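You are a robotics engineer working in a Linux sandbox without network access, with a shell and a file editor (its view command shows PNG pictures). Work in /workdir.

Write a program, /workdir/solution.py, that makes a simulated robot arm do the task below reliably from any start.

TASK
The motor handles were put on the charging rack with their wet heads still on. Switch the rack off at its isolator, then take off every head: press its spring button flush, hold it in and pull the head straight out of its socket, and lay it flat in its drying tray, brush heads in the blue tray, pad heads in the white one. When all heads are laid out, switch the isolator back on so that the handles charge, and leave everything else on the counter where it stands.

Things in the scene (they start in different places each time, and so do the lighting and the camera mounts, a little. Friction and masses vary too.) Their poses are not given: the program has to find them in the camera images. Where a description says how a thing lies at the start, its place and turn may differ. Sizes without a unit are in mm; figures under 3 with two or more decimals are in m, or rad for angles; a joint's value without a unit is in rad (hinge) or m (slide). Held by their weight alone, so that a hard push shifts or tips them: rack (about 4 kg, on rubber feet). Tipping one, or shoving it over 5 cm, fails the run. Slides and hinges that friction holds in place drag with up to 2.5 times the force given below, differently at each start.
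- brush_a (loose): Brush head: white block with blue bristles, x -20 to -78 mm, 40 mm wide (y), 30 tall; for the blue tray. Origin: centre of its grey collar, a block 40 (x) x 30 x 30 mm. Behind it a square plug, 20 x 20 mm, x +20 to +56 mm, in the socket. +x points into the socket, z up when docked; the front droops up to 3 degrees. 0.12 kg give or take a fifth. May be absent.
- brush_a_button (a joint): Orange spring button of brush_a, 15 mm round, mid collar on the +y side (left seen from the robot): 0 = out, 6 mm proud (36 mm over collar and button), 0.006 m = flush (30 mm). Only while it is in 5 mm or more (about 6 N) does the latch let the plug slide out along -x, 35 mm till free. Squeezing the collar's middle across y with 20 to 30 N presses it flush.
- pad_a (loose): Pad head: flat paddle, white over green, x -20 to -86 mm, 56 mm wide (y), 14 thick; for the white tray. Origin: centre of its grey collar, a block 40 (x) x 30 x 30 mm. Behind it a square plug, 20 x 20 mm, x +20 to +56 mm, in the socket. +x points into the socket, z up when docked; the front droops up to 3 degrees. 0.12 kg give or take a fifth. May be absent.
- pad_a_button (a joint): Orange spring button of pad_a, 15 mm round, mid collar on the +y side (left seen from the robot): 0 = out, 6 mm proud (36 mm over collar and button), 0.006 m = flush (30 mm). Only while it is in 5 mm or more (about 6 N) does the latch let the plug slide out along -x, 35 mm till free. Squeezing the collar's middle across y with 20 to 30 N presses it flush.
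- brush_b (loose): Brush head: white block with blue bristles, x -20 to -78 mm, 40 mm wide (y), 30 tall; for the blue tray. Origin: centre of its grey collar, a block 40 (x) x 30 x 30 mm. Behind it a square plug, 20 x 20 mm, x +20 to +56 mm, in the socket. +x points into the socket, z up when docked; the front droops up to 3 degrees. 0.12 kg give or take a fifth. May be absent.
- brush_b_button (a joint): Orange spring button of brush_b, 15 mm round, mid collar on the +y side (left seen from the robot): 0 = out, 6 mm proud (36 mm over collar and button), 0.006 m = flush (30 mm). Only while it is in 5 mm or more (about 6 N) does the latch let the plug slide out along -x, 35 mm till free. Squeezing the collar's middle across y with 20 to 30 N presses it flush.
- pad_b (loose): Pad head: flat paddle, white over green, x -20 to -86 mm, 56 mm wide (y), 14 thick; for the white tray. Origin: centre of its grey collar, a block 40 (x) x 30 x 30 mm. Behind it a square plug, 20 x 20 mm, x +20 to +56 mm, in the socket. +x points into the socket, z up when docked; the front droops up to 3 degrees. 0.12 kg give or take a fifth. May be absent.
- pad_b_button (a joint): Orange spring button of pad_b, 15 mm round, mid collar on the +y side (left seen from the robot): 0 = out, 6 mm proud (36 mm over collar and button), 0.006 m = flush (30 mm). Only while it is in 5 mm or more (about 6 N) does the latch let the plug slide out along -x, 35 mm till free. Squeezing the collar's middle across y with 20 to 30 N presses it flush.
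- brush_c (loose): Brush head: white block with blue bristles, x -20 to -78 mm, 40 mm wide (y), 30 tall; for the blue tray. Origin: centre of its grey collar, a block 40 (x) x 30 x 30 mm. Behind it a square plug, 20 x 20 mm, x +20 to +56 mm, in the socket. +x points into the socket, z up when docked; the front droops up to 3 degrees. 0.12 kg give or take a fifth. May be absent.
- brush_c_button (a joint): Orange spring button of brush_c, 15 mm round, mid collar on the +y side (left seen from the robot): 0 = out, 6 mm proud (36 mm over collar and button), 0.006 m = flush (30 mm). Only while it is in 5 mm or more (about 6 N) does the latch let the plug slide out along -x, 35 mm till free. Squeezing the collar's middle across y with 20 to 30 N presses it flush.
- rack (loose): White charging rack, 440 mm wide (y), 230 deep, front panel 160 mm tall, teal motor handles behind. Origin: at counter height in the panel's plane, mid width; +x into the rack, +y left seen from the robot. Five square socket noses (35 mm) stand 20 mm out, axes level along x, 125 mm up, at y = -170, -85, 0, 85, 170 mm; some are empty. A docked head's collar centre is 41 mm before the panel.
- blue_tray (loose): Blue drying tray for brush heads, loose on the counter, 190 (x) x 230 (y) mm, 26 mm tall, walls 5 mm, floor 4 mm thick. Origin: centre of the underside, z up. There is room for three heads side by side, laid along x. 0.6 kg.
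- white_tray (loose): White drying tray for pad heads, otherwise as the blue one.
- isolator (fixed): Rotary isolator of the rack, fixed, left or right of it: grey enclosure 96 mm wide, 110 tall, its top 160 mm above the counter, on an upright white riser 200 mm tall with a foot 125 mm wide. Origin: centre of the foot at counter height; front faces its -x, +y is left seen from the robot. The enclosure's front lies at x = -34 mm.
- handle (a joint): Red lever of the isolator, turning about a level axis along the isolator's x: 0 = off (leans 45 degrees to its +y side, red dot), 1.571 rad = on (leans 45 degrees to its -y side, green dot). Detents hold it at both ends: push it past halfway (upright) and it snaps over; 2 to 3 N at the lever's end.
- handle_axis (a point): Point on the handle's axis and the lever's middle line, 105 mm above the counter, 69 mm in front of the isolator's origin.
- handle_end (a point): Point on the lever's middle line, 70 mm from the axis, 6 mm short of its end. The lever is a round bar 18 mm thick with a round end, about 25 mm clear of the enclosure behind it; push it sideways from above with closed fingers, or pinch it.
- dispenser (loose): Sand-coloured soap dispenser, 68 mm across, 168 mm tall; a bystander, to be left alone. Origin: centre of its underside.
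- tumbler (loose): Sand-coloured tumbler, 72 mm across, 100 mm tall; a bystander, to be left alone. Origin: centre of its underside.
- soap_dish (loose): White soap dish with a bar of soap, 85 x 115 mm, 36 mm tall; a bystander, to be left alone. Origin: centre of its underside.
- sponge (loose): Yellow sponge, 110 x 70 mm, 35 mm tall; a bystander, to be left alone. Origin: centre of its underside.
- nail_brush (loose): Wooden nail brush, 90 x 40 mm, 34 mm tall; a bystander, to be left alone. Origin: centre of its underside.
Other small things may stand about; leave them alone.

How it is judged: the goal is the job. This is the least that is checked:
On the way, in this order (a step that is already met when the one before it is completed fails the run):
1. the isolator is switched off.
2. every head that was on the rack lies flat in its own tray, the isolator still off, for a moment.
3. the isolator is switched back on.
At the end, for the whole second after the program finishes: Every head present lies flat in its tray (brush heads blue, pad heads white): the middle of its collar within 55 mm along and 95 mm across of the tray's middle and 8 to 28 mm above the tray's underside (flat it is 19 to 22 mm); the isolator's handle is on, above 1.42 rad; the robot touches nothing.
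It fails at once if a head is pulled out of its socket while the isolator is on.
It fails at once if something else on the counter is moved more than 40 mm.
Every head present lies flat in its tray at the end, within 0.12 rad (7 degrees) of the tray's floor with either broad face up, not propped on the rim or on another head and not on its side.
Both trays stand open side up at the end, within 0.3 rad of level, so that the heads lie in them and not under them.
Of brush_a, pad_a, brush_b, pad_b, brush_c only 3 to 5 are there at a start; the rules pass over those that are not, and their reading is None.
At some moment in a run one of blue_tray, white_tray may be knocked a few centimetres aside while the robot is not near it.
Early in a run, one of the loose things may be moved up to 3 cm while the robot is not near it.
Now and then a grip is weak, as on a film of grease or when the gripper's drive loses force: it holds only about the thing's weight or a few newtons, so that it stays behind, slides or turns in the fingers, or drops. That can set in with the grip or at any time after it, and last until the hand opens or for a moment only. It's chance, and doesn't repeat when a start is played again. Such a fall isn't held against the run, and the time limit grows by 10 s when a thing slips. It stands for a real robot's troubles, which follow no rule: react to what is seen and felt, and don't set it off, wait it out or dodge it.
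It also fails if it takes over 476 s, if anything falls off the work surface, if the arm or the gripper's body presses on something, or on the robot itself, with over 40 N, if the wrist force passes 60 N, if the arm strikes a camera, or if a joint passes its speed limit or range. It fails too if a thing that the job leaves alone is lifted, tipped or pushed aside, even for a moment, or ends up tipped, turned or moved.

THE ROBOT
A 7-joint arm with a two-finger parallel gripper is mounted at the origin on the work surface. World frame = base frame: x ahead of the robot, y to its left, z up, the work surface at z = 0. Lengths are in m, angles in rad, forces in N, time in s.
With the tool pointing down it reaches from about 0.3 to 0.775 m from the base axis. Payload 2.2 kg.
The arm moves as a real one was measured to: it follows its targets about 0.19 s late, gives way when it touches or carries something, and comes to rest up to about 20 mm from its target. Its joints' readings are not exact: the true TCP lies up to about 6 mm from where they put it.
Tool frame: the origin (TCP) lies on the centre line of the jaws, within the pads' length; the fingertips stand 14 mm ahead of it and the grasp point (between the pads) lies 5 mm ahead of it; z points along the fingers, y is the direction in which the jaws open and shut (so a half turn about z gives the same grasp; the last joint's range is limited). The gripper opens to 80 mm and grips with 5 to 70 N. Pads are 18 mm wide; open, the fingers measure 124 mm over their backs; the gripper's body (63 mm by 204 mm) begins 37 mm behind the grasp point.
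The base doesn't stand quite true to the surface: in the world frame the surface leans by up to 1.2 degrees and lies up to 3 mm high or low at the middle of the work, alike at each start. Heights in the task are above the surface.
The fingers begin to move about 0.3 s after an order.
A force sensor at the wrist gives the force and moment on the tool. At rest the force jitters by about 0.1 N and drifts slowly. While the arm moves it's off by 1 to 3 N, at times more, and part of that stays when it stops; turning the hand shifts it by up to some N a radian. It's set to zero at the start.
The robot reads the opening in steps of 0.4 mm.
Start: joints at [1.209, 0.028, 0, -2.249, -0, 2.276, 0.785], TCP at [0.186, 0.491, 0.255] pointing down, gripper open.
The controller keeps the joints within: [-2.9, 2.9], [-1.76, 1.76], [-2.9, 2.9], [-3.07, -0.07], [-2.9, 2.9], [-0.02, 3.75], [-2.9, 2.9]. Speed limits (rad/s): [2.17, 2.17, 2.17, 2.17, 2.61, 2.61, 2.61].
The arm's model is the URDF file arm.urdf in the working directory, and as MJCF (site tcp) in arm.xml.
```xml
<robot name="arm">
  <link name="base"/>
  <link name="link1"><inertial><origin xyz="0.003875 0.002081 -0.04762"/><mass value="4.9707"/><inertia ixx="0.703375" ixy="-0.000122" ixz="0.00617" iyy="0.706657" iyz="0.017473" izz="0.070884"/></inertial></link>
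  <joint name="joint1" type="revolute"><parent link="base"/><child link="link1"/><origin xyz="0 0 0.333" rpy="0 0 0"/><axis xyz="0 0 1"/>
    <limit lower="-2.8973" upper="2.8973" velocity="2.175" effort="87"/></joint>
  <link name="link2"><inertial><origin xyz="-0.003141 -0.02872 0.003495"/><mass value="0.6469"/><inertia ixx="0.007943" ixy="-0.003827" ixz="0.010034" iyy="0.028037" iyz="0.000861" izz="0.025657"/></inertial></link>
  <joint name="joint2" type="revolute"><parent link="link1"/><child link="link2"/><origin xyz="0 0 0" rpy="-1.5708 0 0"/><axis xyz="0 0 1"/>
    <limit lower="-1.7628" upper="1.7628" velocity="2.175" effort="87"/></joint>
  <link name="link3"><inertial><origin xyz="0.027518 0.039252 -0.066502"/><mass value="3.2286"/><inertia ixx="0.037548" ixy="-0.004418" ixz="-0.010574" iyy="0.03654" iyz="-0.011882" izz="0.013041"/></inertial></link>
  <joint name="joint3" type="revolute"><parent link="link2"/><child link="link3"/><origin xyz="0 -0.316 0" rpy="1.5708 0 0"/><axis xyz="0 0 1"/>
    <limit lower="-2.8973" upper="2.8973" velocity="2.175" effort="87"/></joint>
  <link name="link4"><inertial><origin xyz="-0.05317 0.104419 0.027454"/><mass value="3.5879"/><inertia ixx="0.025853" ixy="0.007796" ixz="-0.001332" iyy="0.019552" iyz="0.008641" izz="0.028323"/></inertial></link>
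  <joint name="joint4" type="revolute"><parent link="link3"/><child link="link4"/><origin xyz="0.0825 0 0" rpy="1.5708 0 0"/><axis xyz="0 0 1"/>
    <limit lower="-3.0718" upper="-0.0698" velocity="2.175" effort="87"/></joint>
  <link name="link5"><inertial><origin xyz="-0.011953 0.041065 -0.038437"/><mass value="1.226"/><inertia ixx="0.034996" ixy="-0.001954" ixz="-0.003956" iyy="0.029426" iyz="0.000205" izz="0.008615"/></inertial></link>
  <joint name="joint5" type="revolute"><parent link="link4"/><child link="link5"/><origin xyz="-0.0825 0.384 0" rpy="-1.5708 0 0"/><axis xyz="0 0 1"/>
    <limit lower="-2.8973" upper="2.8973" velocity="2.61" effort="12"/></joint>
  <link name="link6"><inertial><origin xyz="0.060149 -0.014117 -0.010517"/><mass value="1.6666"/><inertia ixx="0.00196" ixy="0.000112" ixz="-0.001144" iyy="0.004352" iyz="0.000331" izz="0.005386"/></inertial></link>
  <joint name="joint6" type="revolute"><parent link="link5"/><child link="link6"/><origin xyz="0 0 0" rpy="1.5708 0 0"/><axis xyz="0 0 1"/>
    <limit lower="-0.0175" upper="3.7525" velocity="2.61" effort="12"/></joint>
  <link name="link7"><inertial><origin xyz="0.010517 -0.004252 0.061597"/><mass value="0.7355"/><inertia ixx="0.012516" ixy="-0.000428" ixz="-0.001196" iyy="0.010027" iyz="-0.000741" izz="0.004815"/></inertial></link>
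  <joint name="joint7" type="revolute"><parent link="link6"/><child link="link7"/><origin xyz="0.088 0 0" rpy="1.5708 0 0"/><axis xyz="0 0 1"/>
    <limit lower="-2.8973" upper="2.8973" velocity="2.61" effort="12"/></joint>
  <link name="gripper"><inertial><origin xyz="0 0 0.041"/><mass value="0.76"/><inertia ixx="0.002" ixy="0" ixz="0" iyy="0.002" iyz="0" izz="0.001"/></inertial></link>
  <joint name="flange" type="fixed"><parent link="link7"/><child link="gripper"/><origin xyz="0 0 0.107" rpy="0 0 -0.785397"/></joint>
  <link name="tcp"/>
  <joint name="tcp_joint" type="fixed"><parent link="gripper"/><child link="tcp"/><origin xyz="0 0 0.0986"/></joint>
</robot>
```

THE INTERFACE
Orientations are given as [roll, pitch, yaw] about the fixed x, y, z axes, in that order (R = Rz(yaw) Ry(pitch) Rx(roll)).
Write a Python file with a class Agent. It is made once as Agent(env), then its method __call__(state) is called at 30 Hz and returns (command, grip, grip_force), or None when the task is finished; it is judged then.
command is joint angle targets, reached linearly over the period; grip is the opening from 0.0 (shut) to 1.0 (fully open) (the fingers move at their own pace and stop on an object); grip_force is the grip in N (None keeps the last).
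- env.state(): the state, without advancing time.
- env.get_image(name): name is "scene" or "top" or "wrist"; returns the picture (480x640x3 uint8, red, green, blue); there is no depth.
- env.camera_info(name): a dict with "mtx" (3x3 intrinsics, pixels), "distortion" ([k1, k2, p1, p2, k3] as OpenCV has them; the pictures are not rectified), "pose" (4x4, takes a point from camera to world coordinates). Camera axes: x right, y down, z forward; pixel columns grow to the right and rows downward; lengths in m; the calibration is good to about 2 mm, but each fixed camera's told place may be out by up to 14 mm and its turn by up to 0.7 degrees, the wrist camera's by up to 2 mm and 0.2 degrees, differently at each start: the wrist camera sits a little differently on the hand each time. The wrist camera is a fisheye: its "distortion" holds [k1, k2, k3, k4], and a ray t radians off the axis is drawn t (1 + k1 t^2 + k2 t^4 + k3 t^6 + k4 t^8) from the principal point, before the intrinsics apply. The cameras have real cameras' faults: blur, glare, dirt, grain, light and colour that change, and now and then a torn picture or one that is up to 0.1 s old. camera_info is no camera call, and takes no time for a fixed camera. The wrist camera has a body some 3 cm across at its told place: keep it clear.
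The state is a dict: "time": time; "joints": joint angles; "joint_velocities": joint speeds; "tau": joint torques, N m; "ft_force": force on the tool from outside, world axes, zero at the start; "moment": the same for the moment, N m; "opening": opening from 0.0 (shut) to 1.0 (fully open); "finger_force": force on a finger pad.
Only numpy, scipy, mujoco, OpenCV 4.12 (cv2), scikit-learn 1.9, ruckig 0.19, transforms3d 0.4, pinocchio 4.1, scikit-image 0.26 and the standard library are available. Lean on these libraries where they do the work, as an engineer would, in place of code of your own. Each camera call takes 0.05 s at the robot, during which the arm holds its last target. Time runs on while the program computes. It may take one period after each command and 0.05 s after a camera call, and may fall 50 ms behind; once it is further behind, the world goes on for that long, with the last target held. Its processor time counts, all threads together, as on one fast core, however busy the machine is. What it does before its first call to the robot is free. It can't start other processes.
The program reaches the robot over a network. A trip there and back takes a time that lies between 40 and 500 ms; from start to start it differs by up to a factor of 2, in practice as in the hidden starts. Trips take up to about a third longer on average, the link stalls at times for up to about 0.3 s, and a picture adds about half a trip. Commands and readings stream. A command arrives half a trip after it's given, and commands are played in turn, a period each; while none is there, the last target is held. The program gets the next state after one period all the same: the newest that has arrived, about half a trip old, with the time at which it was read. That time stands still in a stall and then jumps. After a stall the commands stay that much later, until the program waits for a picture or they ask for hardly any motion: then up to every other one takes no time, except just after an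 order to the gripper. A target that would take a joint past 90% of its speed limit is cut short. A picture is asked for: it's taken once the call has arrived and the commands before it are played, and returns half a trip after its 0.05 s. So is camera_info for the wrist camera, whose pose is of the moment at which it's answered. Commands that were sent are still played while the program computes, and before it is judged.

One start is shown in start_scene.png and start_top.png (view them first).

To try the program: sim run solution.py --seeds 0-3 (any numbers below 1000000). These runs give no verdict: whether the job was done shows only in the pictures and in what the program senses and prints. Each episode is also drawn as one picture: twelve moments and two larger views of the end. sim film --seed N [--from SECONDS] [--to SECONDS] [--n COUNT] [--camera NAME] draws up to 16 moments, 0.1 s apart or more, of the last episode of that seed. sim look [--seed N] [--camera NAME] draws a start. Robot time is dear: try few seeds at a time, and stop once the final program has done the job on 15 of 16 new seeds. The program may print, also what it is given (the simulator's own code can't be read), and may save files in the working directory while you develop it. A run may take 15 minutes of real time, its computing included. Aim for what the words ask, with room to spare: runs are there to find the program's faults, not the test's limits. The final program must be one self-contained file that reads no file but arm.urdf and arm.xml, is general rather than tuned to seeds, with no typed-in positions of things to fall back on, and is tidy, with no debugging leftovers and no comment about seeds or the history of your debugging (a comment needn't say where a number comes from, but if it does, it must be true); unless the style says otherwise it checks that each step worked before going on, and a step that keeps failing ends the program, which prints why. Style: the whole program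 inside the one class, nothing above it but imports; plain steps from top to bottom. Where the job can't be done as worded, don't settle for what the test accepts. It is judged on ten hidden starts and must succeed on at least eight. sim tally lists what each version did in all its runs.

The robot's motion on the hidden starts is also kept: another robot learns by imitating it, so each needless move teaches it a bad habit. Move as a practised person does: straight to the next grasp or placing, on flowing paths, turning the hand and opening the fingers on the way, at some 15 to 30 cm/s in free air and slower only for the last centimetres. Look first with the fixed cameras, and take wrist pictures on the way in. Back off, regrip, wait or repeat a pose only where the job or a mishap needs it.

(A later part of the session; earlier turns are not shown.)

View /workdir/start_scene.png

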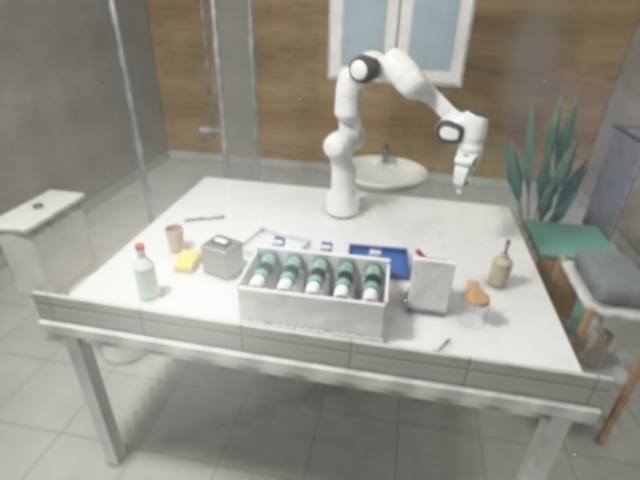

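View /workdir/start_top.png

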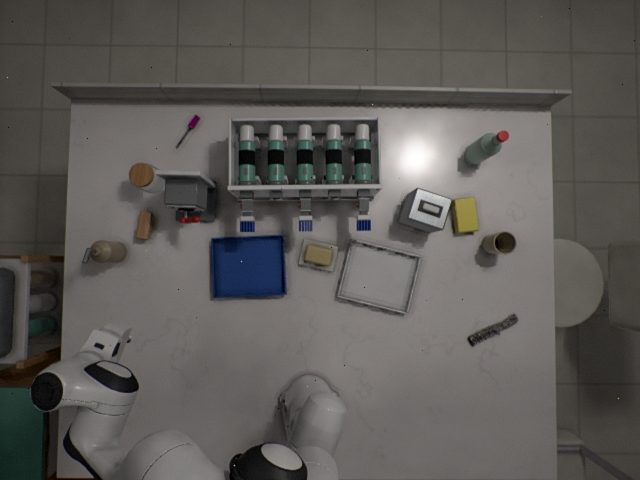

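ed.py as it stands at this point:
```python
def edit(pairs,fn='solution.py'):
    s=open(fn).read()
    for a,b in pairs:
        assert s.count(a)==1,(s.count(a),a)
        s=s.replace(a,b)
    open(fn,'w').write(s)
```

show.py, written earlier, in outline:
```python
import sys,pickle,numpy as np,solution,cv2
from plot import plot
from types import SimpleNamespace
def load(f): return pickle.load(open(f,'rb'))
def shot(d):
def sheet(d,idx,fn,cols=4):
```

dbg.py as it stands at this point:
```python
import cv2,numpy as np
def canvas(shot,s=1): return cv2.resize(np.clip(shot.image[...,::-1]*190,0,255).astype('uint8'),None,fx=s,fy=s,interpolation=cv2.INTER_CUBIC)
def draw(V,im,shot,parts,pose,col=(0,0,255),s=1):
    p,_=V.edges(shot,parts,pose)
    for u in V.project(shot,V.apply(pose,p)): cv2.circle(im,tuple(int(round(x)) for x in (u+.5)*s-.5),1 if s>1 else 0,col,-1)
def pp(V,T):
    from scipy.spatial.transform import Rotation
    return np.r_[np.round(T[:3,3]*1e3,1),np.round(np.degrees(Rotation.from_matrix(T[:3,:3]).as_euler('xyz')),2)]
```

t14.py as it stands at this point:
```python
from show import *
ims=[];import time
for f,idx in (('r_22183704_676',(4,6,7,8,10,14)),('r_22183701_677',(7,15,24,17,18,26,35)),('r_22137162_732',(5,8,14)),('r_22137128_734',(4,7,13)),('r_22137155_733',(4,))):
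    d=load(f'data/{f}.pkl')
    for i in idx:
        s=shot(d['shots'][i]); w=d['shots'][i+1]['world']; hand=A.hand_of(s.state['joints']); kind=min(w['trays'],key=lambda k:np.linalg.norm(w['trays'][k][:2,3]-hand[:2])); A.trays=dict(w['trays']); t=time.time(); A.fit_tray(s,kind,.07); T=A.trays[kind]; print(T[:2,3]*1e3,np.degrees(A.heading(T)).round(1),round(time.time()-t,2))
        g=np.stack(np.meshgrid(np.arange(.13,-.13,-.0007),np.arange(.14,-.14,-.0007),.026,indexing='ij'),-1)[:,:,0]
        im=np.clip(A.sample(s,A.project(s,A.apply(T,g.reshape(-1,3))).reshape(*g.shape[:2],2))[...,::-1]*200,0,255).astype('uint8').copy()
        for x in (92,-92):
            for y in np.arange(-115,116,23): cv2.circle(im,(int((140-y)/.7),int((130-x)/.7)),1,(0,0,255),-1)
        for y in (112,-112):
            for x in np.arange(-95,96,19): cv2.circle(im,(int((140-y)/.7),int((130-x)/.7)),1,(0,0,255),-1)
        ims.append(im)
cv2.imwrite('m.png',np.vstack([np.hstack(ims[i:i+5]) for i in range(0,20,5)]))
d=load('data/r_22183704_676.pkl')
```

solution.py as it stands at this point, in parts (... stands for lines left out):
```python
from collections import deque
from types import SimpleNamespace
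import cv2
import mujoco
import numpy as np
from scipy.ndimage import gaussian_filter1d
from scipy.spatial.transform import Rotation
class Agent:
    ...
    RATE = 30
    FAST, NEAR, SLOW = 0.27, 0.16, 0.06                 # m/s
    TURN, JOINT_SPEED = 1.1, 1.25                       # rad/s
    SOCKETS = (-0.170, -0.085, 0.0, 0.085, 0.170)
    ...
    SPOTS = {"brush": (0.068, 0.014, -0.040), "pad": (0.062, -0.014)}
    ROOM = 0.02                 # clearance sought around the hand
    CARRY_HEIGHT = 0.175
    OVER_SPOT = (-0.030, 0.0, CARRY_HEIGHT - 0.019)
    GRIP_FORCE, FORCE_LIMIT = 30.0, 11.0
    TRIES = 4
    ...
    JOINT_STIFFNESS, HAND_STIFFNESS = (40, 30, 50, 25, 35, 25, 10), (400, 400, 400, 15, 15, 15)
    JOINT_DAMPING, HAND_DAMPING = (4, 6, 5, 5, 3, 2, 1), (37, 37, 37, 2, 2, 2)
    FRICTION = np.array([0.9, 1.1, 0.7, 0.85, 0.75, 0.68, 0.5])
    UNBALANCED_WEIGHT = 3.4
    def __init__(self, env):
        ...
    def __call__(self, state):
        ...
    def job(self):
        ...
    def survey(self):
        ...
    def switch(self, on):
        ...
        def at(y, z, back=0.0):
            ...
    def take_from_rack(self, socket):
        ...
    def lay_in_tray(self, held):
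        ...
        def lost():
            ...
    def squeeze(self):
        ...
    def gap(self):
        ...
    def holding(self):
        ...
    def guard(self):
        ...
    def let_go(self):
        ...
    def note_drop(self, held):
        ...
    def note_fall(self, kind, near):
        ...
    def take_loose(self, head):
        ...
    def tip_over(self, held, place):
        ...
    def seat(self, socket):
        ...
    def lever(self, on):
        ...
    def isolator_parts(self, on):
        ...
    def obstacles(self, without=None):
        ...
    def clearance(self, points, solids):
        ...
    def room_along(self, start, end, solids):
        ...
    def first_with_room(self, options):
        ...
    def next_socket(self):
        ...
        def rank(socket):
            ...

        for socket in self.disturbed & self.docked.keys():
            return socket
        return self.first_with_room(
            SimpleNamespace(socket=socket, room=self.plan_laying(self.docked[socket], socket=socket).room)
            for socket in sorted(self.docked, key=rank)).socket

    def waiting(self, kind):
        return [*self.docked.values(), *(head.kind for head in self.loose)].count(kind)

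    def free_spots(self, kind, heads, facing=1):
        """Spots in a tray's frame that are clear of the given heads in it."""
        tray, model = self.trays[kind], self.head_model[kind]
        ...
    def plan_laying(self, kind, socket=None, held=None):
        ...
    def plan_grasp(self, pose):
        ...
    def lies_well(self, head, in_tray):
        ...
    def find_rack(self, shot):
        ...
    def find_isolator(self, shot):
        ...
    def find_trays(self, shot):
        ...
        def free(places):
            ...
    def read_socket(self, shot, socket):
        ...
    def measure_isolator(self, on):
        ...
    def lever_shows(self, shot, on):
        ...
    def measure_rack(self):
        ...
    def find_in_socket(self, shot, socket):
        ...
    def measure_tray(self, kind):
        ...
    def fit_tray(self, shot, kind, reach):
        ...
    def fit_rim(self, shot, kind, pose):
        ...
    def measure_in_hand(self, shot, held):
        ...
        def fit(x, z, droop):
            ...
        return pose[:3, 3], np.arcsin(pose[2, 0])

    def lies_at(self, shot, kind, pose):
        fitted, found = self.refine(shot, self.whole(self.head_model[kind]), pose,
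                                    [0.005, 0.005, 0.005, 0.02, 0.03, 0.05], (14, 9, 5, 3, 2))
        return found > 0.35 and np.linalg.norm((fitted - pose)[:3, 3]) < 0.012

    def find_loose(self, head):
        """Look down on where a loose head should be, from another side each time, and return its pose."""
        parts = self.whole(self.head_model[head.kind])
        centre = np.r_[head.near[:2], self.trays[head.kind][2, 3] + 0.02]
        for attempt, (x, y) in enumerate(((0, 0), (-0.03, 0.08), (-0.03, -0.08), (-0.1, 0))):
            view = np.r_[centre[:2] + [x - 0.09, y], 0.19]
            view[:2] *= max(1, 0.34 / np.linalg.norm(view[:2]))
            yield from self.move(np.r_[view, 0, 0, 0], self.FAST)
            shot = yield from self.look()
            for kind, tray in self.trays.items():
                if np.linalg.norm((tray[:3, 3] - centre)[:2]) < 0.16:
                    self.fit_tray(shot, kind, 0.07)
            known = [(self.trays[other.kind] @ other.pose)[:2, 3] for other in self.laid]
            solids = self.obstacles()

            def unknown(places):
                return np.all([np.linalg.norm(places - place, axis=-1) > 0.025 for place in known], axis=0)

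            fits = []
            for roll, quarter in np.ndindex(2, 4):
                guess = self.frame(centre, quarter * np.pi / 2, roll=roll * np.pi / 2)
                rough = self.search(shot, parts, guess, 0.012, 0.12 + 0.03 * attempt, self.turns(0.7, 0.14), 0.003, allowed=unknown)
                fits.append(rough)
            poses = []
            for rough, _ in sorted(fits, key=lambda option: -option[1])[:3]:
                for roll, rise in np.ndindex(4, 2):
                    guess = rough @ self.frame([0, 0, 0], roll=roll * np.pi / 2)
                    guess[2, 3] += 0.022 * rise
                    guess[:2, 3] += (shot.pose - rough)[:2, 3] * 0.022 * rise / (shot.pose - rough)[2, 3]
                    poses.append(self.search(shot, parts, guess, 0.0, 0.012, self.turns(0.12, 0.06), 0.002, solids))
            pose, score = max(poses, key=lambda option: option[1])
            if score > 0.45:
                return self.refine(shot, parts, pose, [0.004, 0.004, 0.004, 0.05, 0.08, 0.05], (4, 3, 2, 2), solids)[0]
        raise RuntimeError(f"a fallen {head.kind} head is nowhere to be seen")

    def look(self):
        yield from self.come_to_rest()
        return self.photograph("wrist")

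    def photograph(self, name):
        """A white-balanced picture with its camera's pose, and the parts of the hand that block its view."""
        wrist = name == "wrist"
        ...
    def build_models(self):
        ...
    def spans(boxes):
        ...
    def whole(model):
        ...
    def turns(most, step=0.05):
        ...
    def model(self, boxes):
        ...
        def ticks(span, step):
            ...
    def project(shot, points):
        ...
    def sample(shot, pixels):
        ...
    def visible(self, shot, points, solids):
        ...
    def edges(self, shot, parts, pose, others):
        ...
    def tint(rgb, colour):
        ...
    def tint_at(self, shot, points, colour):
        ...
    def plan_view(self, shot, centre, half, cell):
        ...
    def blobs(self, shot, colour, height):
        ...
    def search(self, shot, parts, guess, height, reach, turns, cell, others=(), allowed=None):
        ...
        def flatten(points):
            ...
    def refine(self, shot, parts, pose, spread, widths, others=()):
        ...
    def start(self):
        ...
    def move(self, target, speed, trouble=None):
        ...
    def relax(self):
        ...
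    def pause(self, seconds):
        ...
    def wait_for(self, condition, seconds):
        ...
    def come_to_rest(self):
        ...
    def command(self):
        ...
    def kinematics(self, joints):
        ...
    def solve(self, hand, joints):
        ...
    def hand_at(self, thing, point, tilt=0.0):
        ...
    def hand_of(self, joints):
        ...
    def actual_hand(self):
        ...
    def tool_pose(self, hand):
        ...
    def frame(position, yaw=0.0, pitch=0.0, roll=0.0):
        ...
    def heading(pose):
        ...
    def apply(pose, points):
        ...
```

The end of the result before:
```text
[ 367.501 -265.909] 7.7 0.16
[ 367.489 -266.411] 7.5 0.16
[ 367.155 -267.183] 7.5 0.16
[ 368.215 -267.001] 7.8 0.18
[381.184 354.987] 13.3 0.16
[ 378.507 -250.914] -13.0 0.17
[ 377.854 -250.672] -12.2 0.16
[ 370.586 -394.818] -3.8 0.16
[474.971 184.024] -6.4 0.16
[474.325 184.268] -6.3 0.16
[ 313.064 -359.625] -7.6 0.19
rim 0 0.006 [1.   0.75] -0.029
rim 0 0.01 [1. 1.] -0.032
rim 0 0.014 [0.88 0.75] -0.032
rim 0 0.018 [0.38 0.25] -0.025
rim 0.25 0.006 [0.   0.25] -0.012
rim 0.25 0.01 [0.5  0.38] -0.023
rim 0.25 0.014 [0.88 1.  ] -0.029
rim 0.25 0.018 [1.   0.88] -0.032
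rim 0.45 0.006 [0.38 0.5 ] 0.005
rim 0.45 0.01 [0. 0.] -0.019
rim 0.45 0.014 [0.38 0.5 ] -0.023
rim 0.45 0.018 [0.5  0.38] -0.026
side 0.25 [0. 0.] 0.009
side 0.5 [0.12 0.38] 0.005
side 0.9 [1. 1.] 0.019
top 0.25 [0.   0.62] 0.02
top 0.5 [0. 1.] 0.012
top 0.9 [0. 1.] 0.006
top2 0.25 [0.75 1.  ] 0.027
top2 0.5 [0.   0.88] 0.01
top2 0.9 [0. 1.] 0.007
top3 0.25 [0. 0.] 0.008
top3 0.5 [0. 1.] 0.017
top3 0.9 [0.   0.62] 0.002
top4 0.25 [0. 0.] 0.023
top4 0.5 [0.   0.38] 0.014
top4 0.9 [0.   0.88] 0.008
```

```bash
cd /workdir; python - <<'E'
from ed import edit
s=open('solution.py').read()
old=s[s.index('    def find_loose('):s.index('    def look(')]
edit([(old,'''    def find_loose(self, head):
        """Look down on where a loose head should be, from another side each time, and return its pose."""
        centre = np.r_[head.near[:2], self.trays[head.kind][2, 3] + 0.018]
        for attempt, (x, y) in enumerate(((0, 0), (-0.03, 0.08), (-0.03, -0.08), (-0.1, 0))):
            view = centre[:2] + [x - 0.09, y - 0.018]
            yield from self.move(np.r_[view * max(1, 0.34 / np.linalg.norm(view)), 0.19, 0, 0, 0], self.FAST)
            shot = yield from self.look()
            for kind, tray in self.trays.items():
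                if np.linalg.norm((tray[:3, 3] - centre)[:2]) < 0.2:
                    self.fit_tray(shot, kind, 0.06)
            pose, score = self.fit_loose(shot, head, centre, 0.12 + 0.03 * attempt)
            if score > 0.85 - 0.05 * attempt:
                return pose
        raise RuntimeError(f"a fallen {head.kind} head is nowhere to be seen")

    def fit_loose(self, shot, head, centre, reach):
        """Seek a head in any heading, on any of its long faces, on the counter or raised on something."""
        parts, solids = self.whole(self.head_model[head.kind]), self.obstacles()
        known = [pose[:2, 3] for _, pose in self.lying(without=head)]

        def unknown(places):
            return np.all([np.linalg.norm(places - place, axis=-1) > 0.02 for place in known], axis=0)

        rough = [self.search(shot, parts, self.frame(centre, quarter * np.pi / 2, roll=side * np.pi / 2), 0.01, reach,
                             self.turns(0.7, 0.14), 0.003, allowed=unknown) for side, quarter in np.ndindex(2, 4)]
        fits = []
        for start, _ in sorted(rough, key=lambda option: -option[1])[:3]:
            sight = (shot.pose - start)[:3, 3]
            for roll, rise in np.ndindex(4, 2):
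                guess = self.frame(sight / sight[2] * 0.02 * rise) @ start @ self.frame([0, 0, 0], roll=roll * np.pi / 2)
                pose, score = self.search(shot, parts, guess, 0.01, 0.012, self.turns(0.1), 0.002, solids)
                pose, found = self.refine(shot, parts, pose, [0.004, 0.004, 0.004, 0.03, 0.1, 0.05], (4, 3, 2), solids)
                fits.append((pose, score + 0.5 * found))
        self.fits=fits
        return max(fits, key=lambda option: option[1])

'''),
('''    def waiting(''','''    def lying(self, without=None):
        """The heads whose place on the counter or in a tray is known, as solids."""
        solids = [(self.head_model[head.kind].spans, self.trays[head.kind] @ head.pose) for head in self.laid]
        return solids + [(self.head_model[head.kind].spans, head.pose) for head in self.loose if head.hemmed_in and head is not without]

    def waiting('''),
])
E
cat > t15.py <<'E'
from show import *
from dbg import pp
import time
ims=[]
for f,idx in (('r_22183704_676',(6,7,10,12,14)),('r_22183701_677',(4,5,10,17,20,21,24,26,32))):
    d=load(f'data/{f}.pkl')
    for i in idx:
        S=d['shots'][i]; s=shot(S); w=d['shots'][i+1]['world']; A.trays=w['trays'];A.rack=w['rack'];A.isolator=w['isolator'];A.docked=S['world']['docked'];A.laid=S['laid'];A.loose=[]
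        h=[h for h in S['loose'] if not(h.hemmed_in and A.docked)][0]; t=time.time()
        P,q=A.fit_loose(s,h,np.r_[h.near[:2],A.trays[h.kind][2,3]+.018],.12)
        best={}
        for T,v in A.fits:
            if np.linalg.norm((T-P)[:2,3])<.02: k=int(round(np.arctan2(T[2,1],T[2,2])/np.pi*2))%4; best[k]=max(best.get(k,0),round(v,2))
        print(f[-3:],i,h.kind,pp(A,P),round(q,2),sorted(best.items()),'other',max([round(v,2) for T,v in A.fits if np.linalg.norm((T-P)[:2,3])>.02],default=0),round(time.time()-t,1))
        im=np.clip(cv2.resize(s.image[...,::-1],None,fx=3,fy=3,interpolation=cv2.INTER_CUBIC)*190,0,255).astype('uint8')
        for u in A.project(s,A.apply(P,A.edges(s,A.whole(A.head_model[h.kind]),P,[])[0])): cv2.circle(im,tuple(int(x) for x in u*3+1.5),1,(0,0,255),-1)
        c=(A.project(s,P[None,:3,3])[0]*3).astype(int); ims.append(cv2.getRectSubPix(im,(360,440),(float(c[0]),float(c[1]))))
ims+=[ims[0]*0]*(-len(ims)%5); cv2.imwrite('m.png',np.vstack([np.hstack(ims[i:i+5]) for i in range(0,len(ims),5)]))
E
python t15.py
```

View /workdir/m.png

```text
676 6 brush [324.3  301.3   16.3    0.34   2.55  19.86] 1.22 [(0, 1.22), (1, 1.07), (2, 1.1), (3, 1.17)] other 0.63 3.3
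676 7 brush [327.5  293.9   16.7   -0.55   2.26  19.75] 1.28 [(0, 1.28), (1, 1.06), (2, 1.25), (3, 1.16)] other 0.7 2.9
676 10 brush [373.9  208.2   17.9   -0.89   1.87  12.79] 1.3 [(0, 1.3), (1, 1.15), (2, 1.25), (3, 1.29)] other 0.72 3.2
676 12 brush [372.7  247.5   17.4  -89.48  -0.81 -15.46] 1.38 [(0, 1.16), (1, 1.27), (2, 1.09), (3, 1.38)] other 0.48 3.4
676 14 brush [383.4  201.    18.9  -91.01  -0.51  17.34] 1.27 [(0, 1.07), (1, 1.14), (2, 1.04), (3, 1.27)] other 0.44 3.2
677 4 pad [ 347.4  -129.9    17.    179.86   -2.3    20.7 ] 0.88 [(0, 0.86), (1, 0.46), (2, 0.88), (3, 0.51)] other 0.54 3.1
677 5 pad [ 357.2  -172.3    17.3    88.77    0.33   17.46] 0.92 [(0, 0.56), (1, 0.92), (2, 0.54), (3, 0.89)] other 0.67 3.3
677 10 pad [425.5   79.3   18.9   -0.08  -1.52 -23.86] 0.86 [(0, 0.86), (1, 0.52), (2, 0.75), (3, 0.56)] other 0.34 3.3
677 17 pad [ 340.8  -116.2    19.1     0.47   -2.78   -7.13] 0.99 [(0, 0.99), (1, 0.56), (2, 0.89), (3, 0.62)] other 0.76 3.3
677 20 pad [424.7   78.8   18.7    0.48  -2.65 -24.2 ] 0.87 [(0, 0.87), (1, 0.59), (2, 0.77), (3, 0.62)] other 0.59 3.7
677 21 pad [425.3   80.1   18.7   -0.54   2.19 -24.13] 0.91 [(0, 0.91), (1, 0.54), (2, 0.82), (3, 0.59)] other 0.66 3.0
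677 24 brush [359.3  199.9   19.1  -90.32  -0.18   2.44] 1.46 [(0, 1.21), (1, 1.31), (2, 1.22), (3, 1.46)] other 0.73 3.9
677 26 pad [ 352.   -216.8    40.1     0.2     0.12 -171.92] 0.96 [(0, 0.96), (1, 0.54), (2, 0.87), (3, 0.61)] other 0.66 4.1
677 32 brush [360.7  189.4   17.1  -90.76  -0.32  12.18] 1.37 [(0, 1.17), (1, 1.24), (2, 1.21), (3, 1.37)] other 0.66 3.5
```

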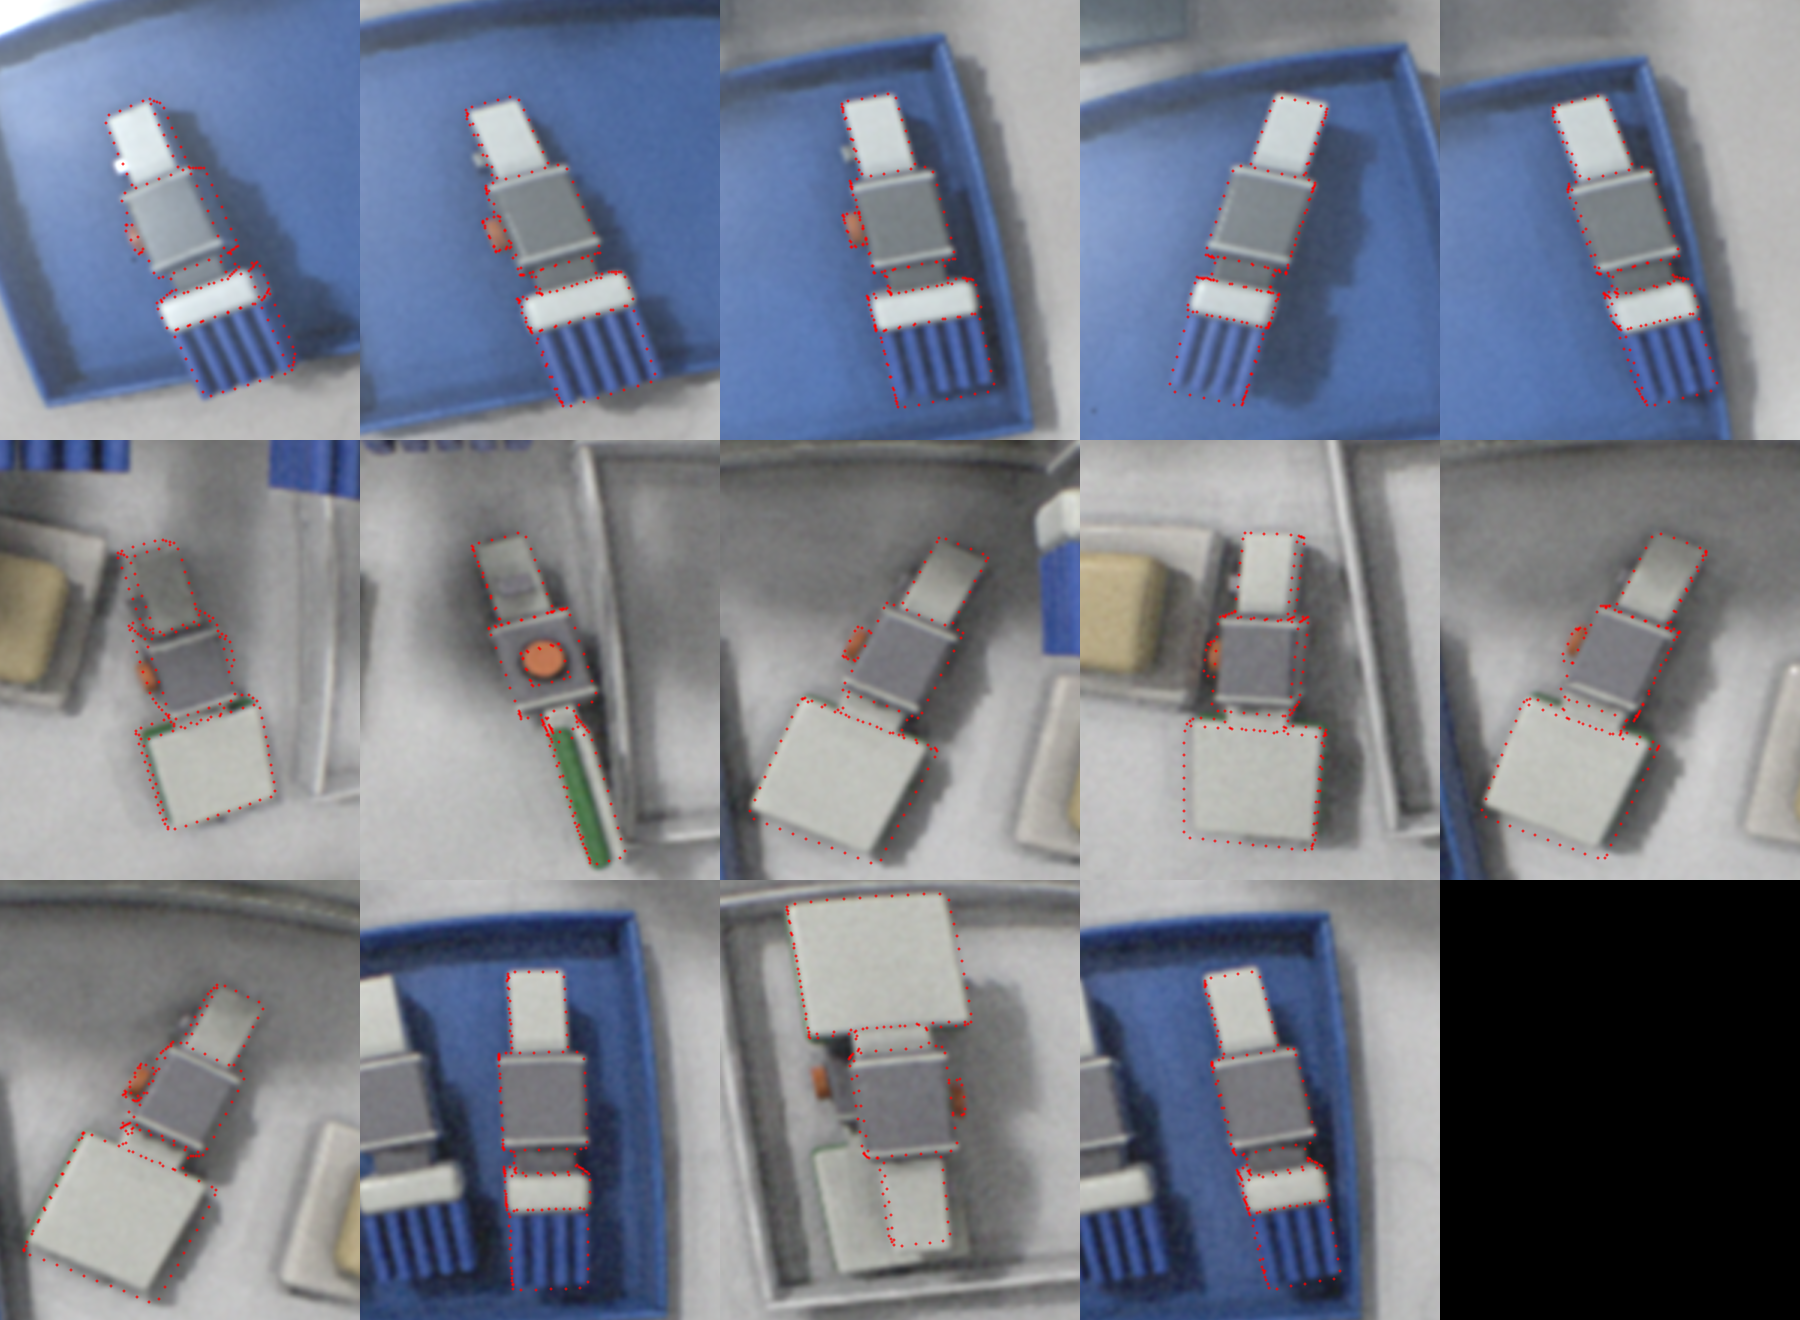

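```bash
cd /workdir; cat > t16.py <<'E'
from show import *
from dbg import pp
import glob
ims=[]
for f in sorted(glob.glob('data/r_*'))[-10:]:
    d=load(f); s=shot(d['shots'][1]); w=d['shots'][4]['world']; R=w['rack']; G=d['shots'][1]['world']['isolator']; parts=A.isolator_parts(True)
    P,sc=A.search(s,parts,G,.15,.045,A.turns(.1),.002); P,q=A.refine(s,parts,P,[0.01, 0.01, 0.01, 0.004, 0.004, 0.05], (7, 5, 3, 2, 2))
    s2=shot(d['shots'][2]); P2,q2=A.refine(s2,A.isolator_parts(False),P,[0.01, 0.01, 0.01, 0.004, 0.004, 0.05], (12,9,7, 5, 3, 2, 2))
    print(f,pp(A,P),round(sc,2),round(q,2),'rackplane',round(1e3*(R[2,3]+R[2,1]*((P-R)[:3,3]@R[:3,1])),1),pp(A,P2)[:3],round(q2,2))
    im=np.clip(cv2.resize(s.image[...,::-1],None,fx=2.5,fy=2.5,interpolation=cv2.INTER_CUBIC)*190,0,255).astype('uint8')
    for u in A.project(s,A.apply(P,A.edges(s,parts,P,[])[0])): cv2.circle(im,tuple(int(x) for x in u*2.5+1.25),1,(0,0,255),-1)
    ims.append(im[130:630,400:900])
ims+=[ims[0]*0]*(-len(ims)%4); cv2.imwrite('m.png',np.vstack([np.hstack(ims[i:i+4]) for i in range(0,len(ims),4)]))
E
python t16.py
```

View /workdir/m.png

```text
data/r_22082472_991.pkl [ 618.6  -410.2     0.3    -0.03   -0.08    1.58] 0.5 0.6 rackplane 5.2 [ 619.1 -408.9    2.6] 0.56
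data/r_22137128_734.pkl [593.   389.4   -4.4   -0.04   0.04  -3.37] 0.48 0.61 rackplane 0.1 [594.3 390.1  -5.6] 0.55
data/r_22137155_733.pkl [ 521.3  -393.9    -4.      0.06   -0.05   -3.21] 0.58 0.59 rackplane 0.8 [ 521.2 -393.6   -1. ] 0.56
data/r_22137156_731.pkl [549.2  382.4   -5.3   -0.05  -0.05  -1.18] 0.57 0.7 rackplane 0.5 [549.3 383.   -5.8] 0.65
data/r_22137162_732.pkl [610.6  309.2   -5.9   -0.13  -0.08  -4.26] 0.56 0.56 rackplane -2.5 [609.  310.6  -5.6] 0.55
data/r_22183701_677.pkl [528.6  414.9   -7.     0.07  -0.03   1.78] 0.64 0.78 rackplane -1.4 [527.4 415.1  -6.1] 0.6
data/r_22183704_676.pkl [525.8  345.    -7.9   -0.01  -0.01   3.56] 0.42 0.38 rackplane 0.2 [527.5 345.6  -8.7] 0.38
```

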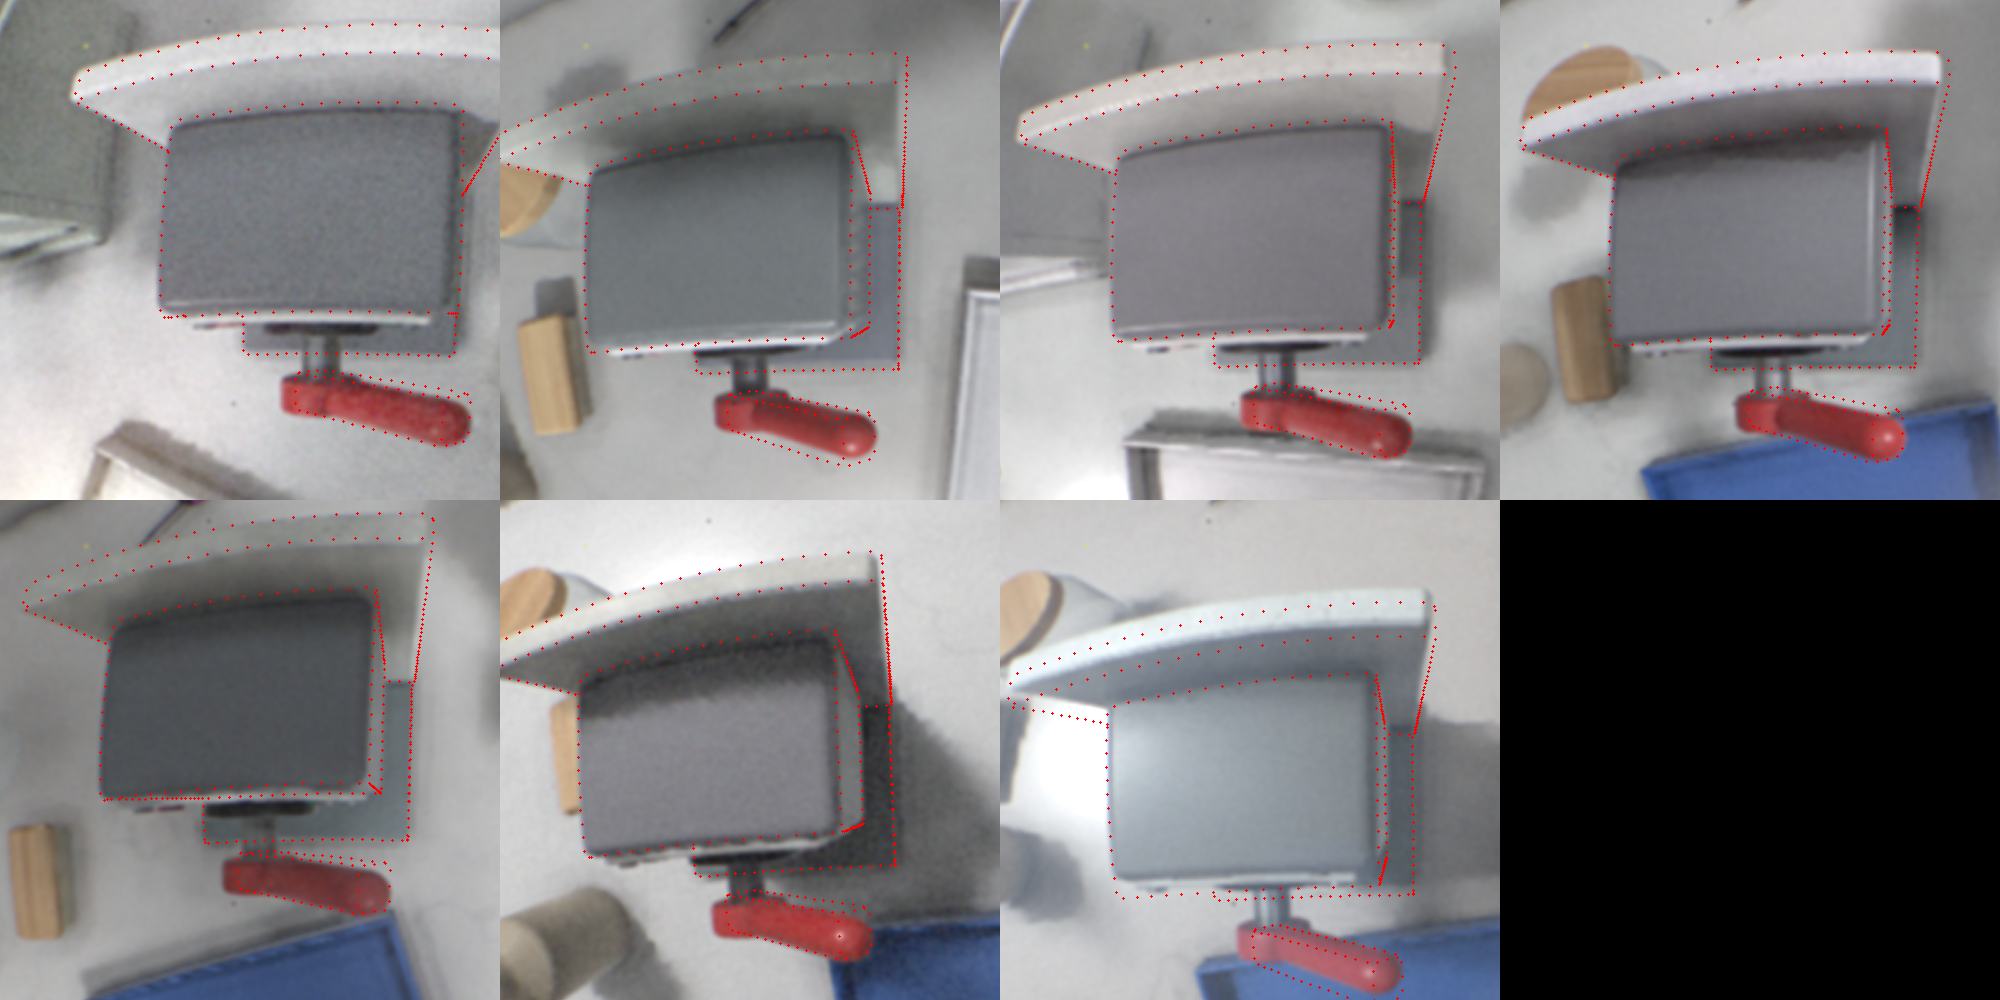

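```bash
cd /workdir; cat > t17.py <<'E'
from show import *
from dbg import pp
import glob
D=[]
for f in sorted(glob.glob('data/r_*')):
    d=load(f); R=d['shots'][4]['world']['rack']; P=d['shots'][2]['world']['isolator'].copy(); P[2,3]=R[2,3]+R[2,1]*((P-R)[:3,3]@R[:3,1])-.001; D.append((shot(d['shots'][1]),P,d['shots'][1]['world']['isolator']))
def mk(p):
    f,b,w,rb,rw,ff,fw,lr,ll=p
    return [(A.model([(f,b,-w,w,50,160,None),(b,rb,-rw,rw,10,200,None),(ff,rb,-fw,fw,0,10,None)]),np.eye(4)),(A.model([(-lr,lr,-lr+2,lr-2,-12,ll,'red')]),A.lever(True))]
def ev(p): parts=mk(p); return np.mean([A.refine(s,parts,P,[.005,.005,.0007,.004,.004,.03],(5,3,2,2))[1] for s,P,_ in D])
p=np.array([-30,48,46,60,61,-57,61,8,70.]); best=ev(p)
for st in (2,1,1):
    for k in range(9):
        for sg in (-1,1):
            q=p.copy();q[k]+=sg*st; v=ev(q)
            if v>best+.002: best,p=v,q
    print(best,p)
parts=mk(p)
for s,P0,G in D:
    P,sc=A.search(s,parts,G,.15,.045,A.turns(.1),.002); P,q=A.refine(s,parts,P,[0.01, 0.01, 0.006, 0.004, 0.004, 0.05], (7, 5, 3, 2, 2)); print(pp(A,P),round(sc,2),round(q,2),round(P0[2,3]*1e3,1))
E
python t17.py
```

```text
0.7021917234280685 [-30.  48.  46.  60.  61. -57.  61.   6.  70.]
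0.726321552219552 [-30.  48.  46.  61.  61. -57.  61.   7.  70.]
0.726321552219552 [-30.  48.  46.  61.  61. -57.  61.   7.  70.]
[ 618.   -409.4     3.1    -0.01    0.04    1.01] 0.53 0.8 4.2
[593.8  388.    -3.1   -0.06  -0.02  -2.79] 0.54 0.72 -0.9
[ 519.9  -395.      1.2     0.04    0.09   -3.46] 0.66 0.75 -0.2
[548.2  380.8   -2.3   -0.05   0.04  -1.07] 0.63 0.68 -0.5
[608.6  308.    -2.3   -0.18  -0.06  -4.28] 0.59 0.72 -3.5
[527.2  413.5   -2.6    0.06   0.01   1.32] 0.66 0.83 -2.4
[529.3  343.2   -1.8   -0.    -0.03   4.12] 0.46 0.62 -0.8
```

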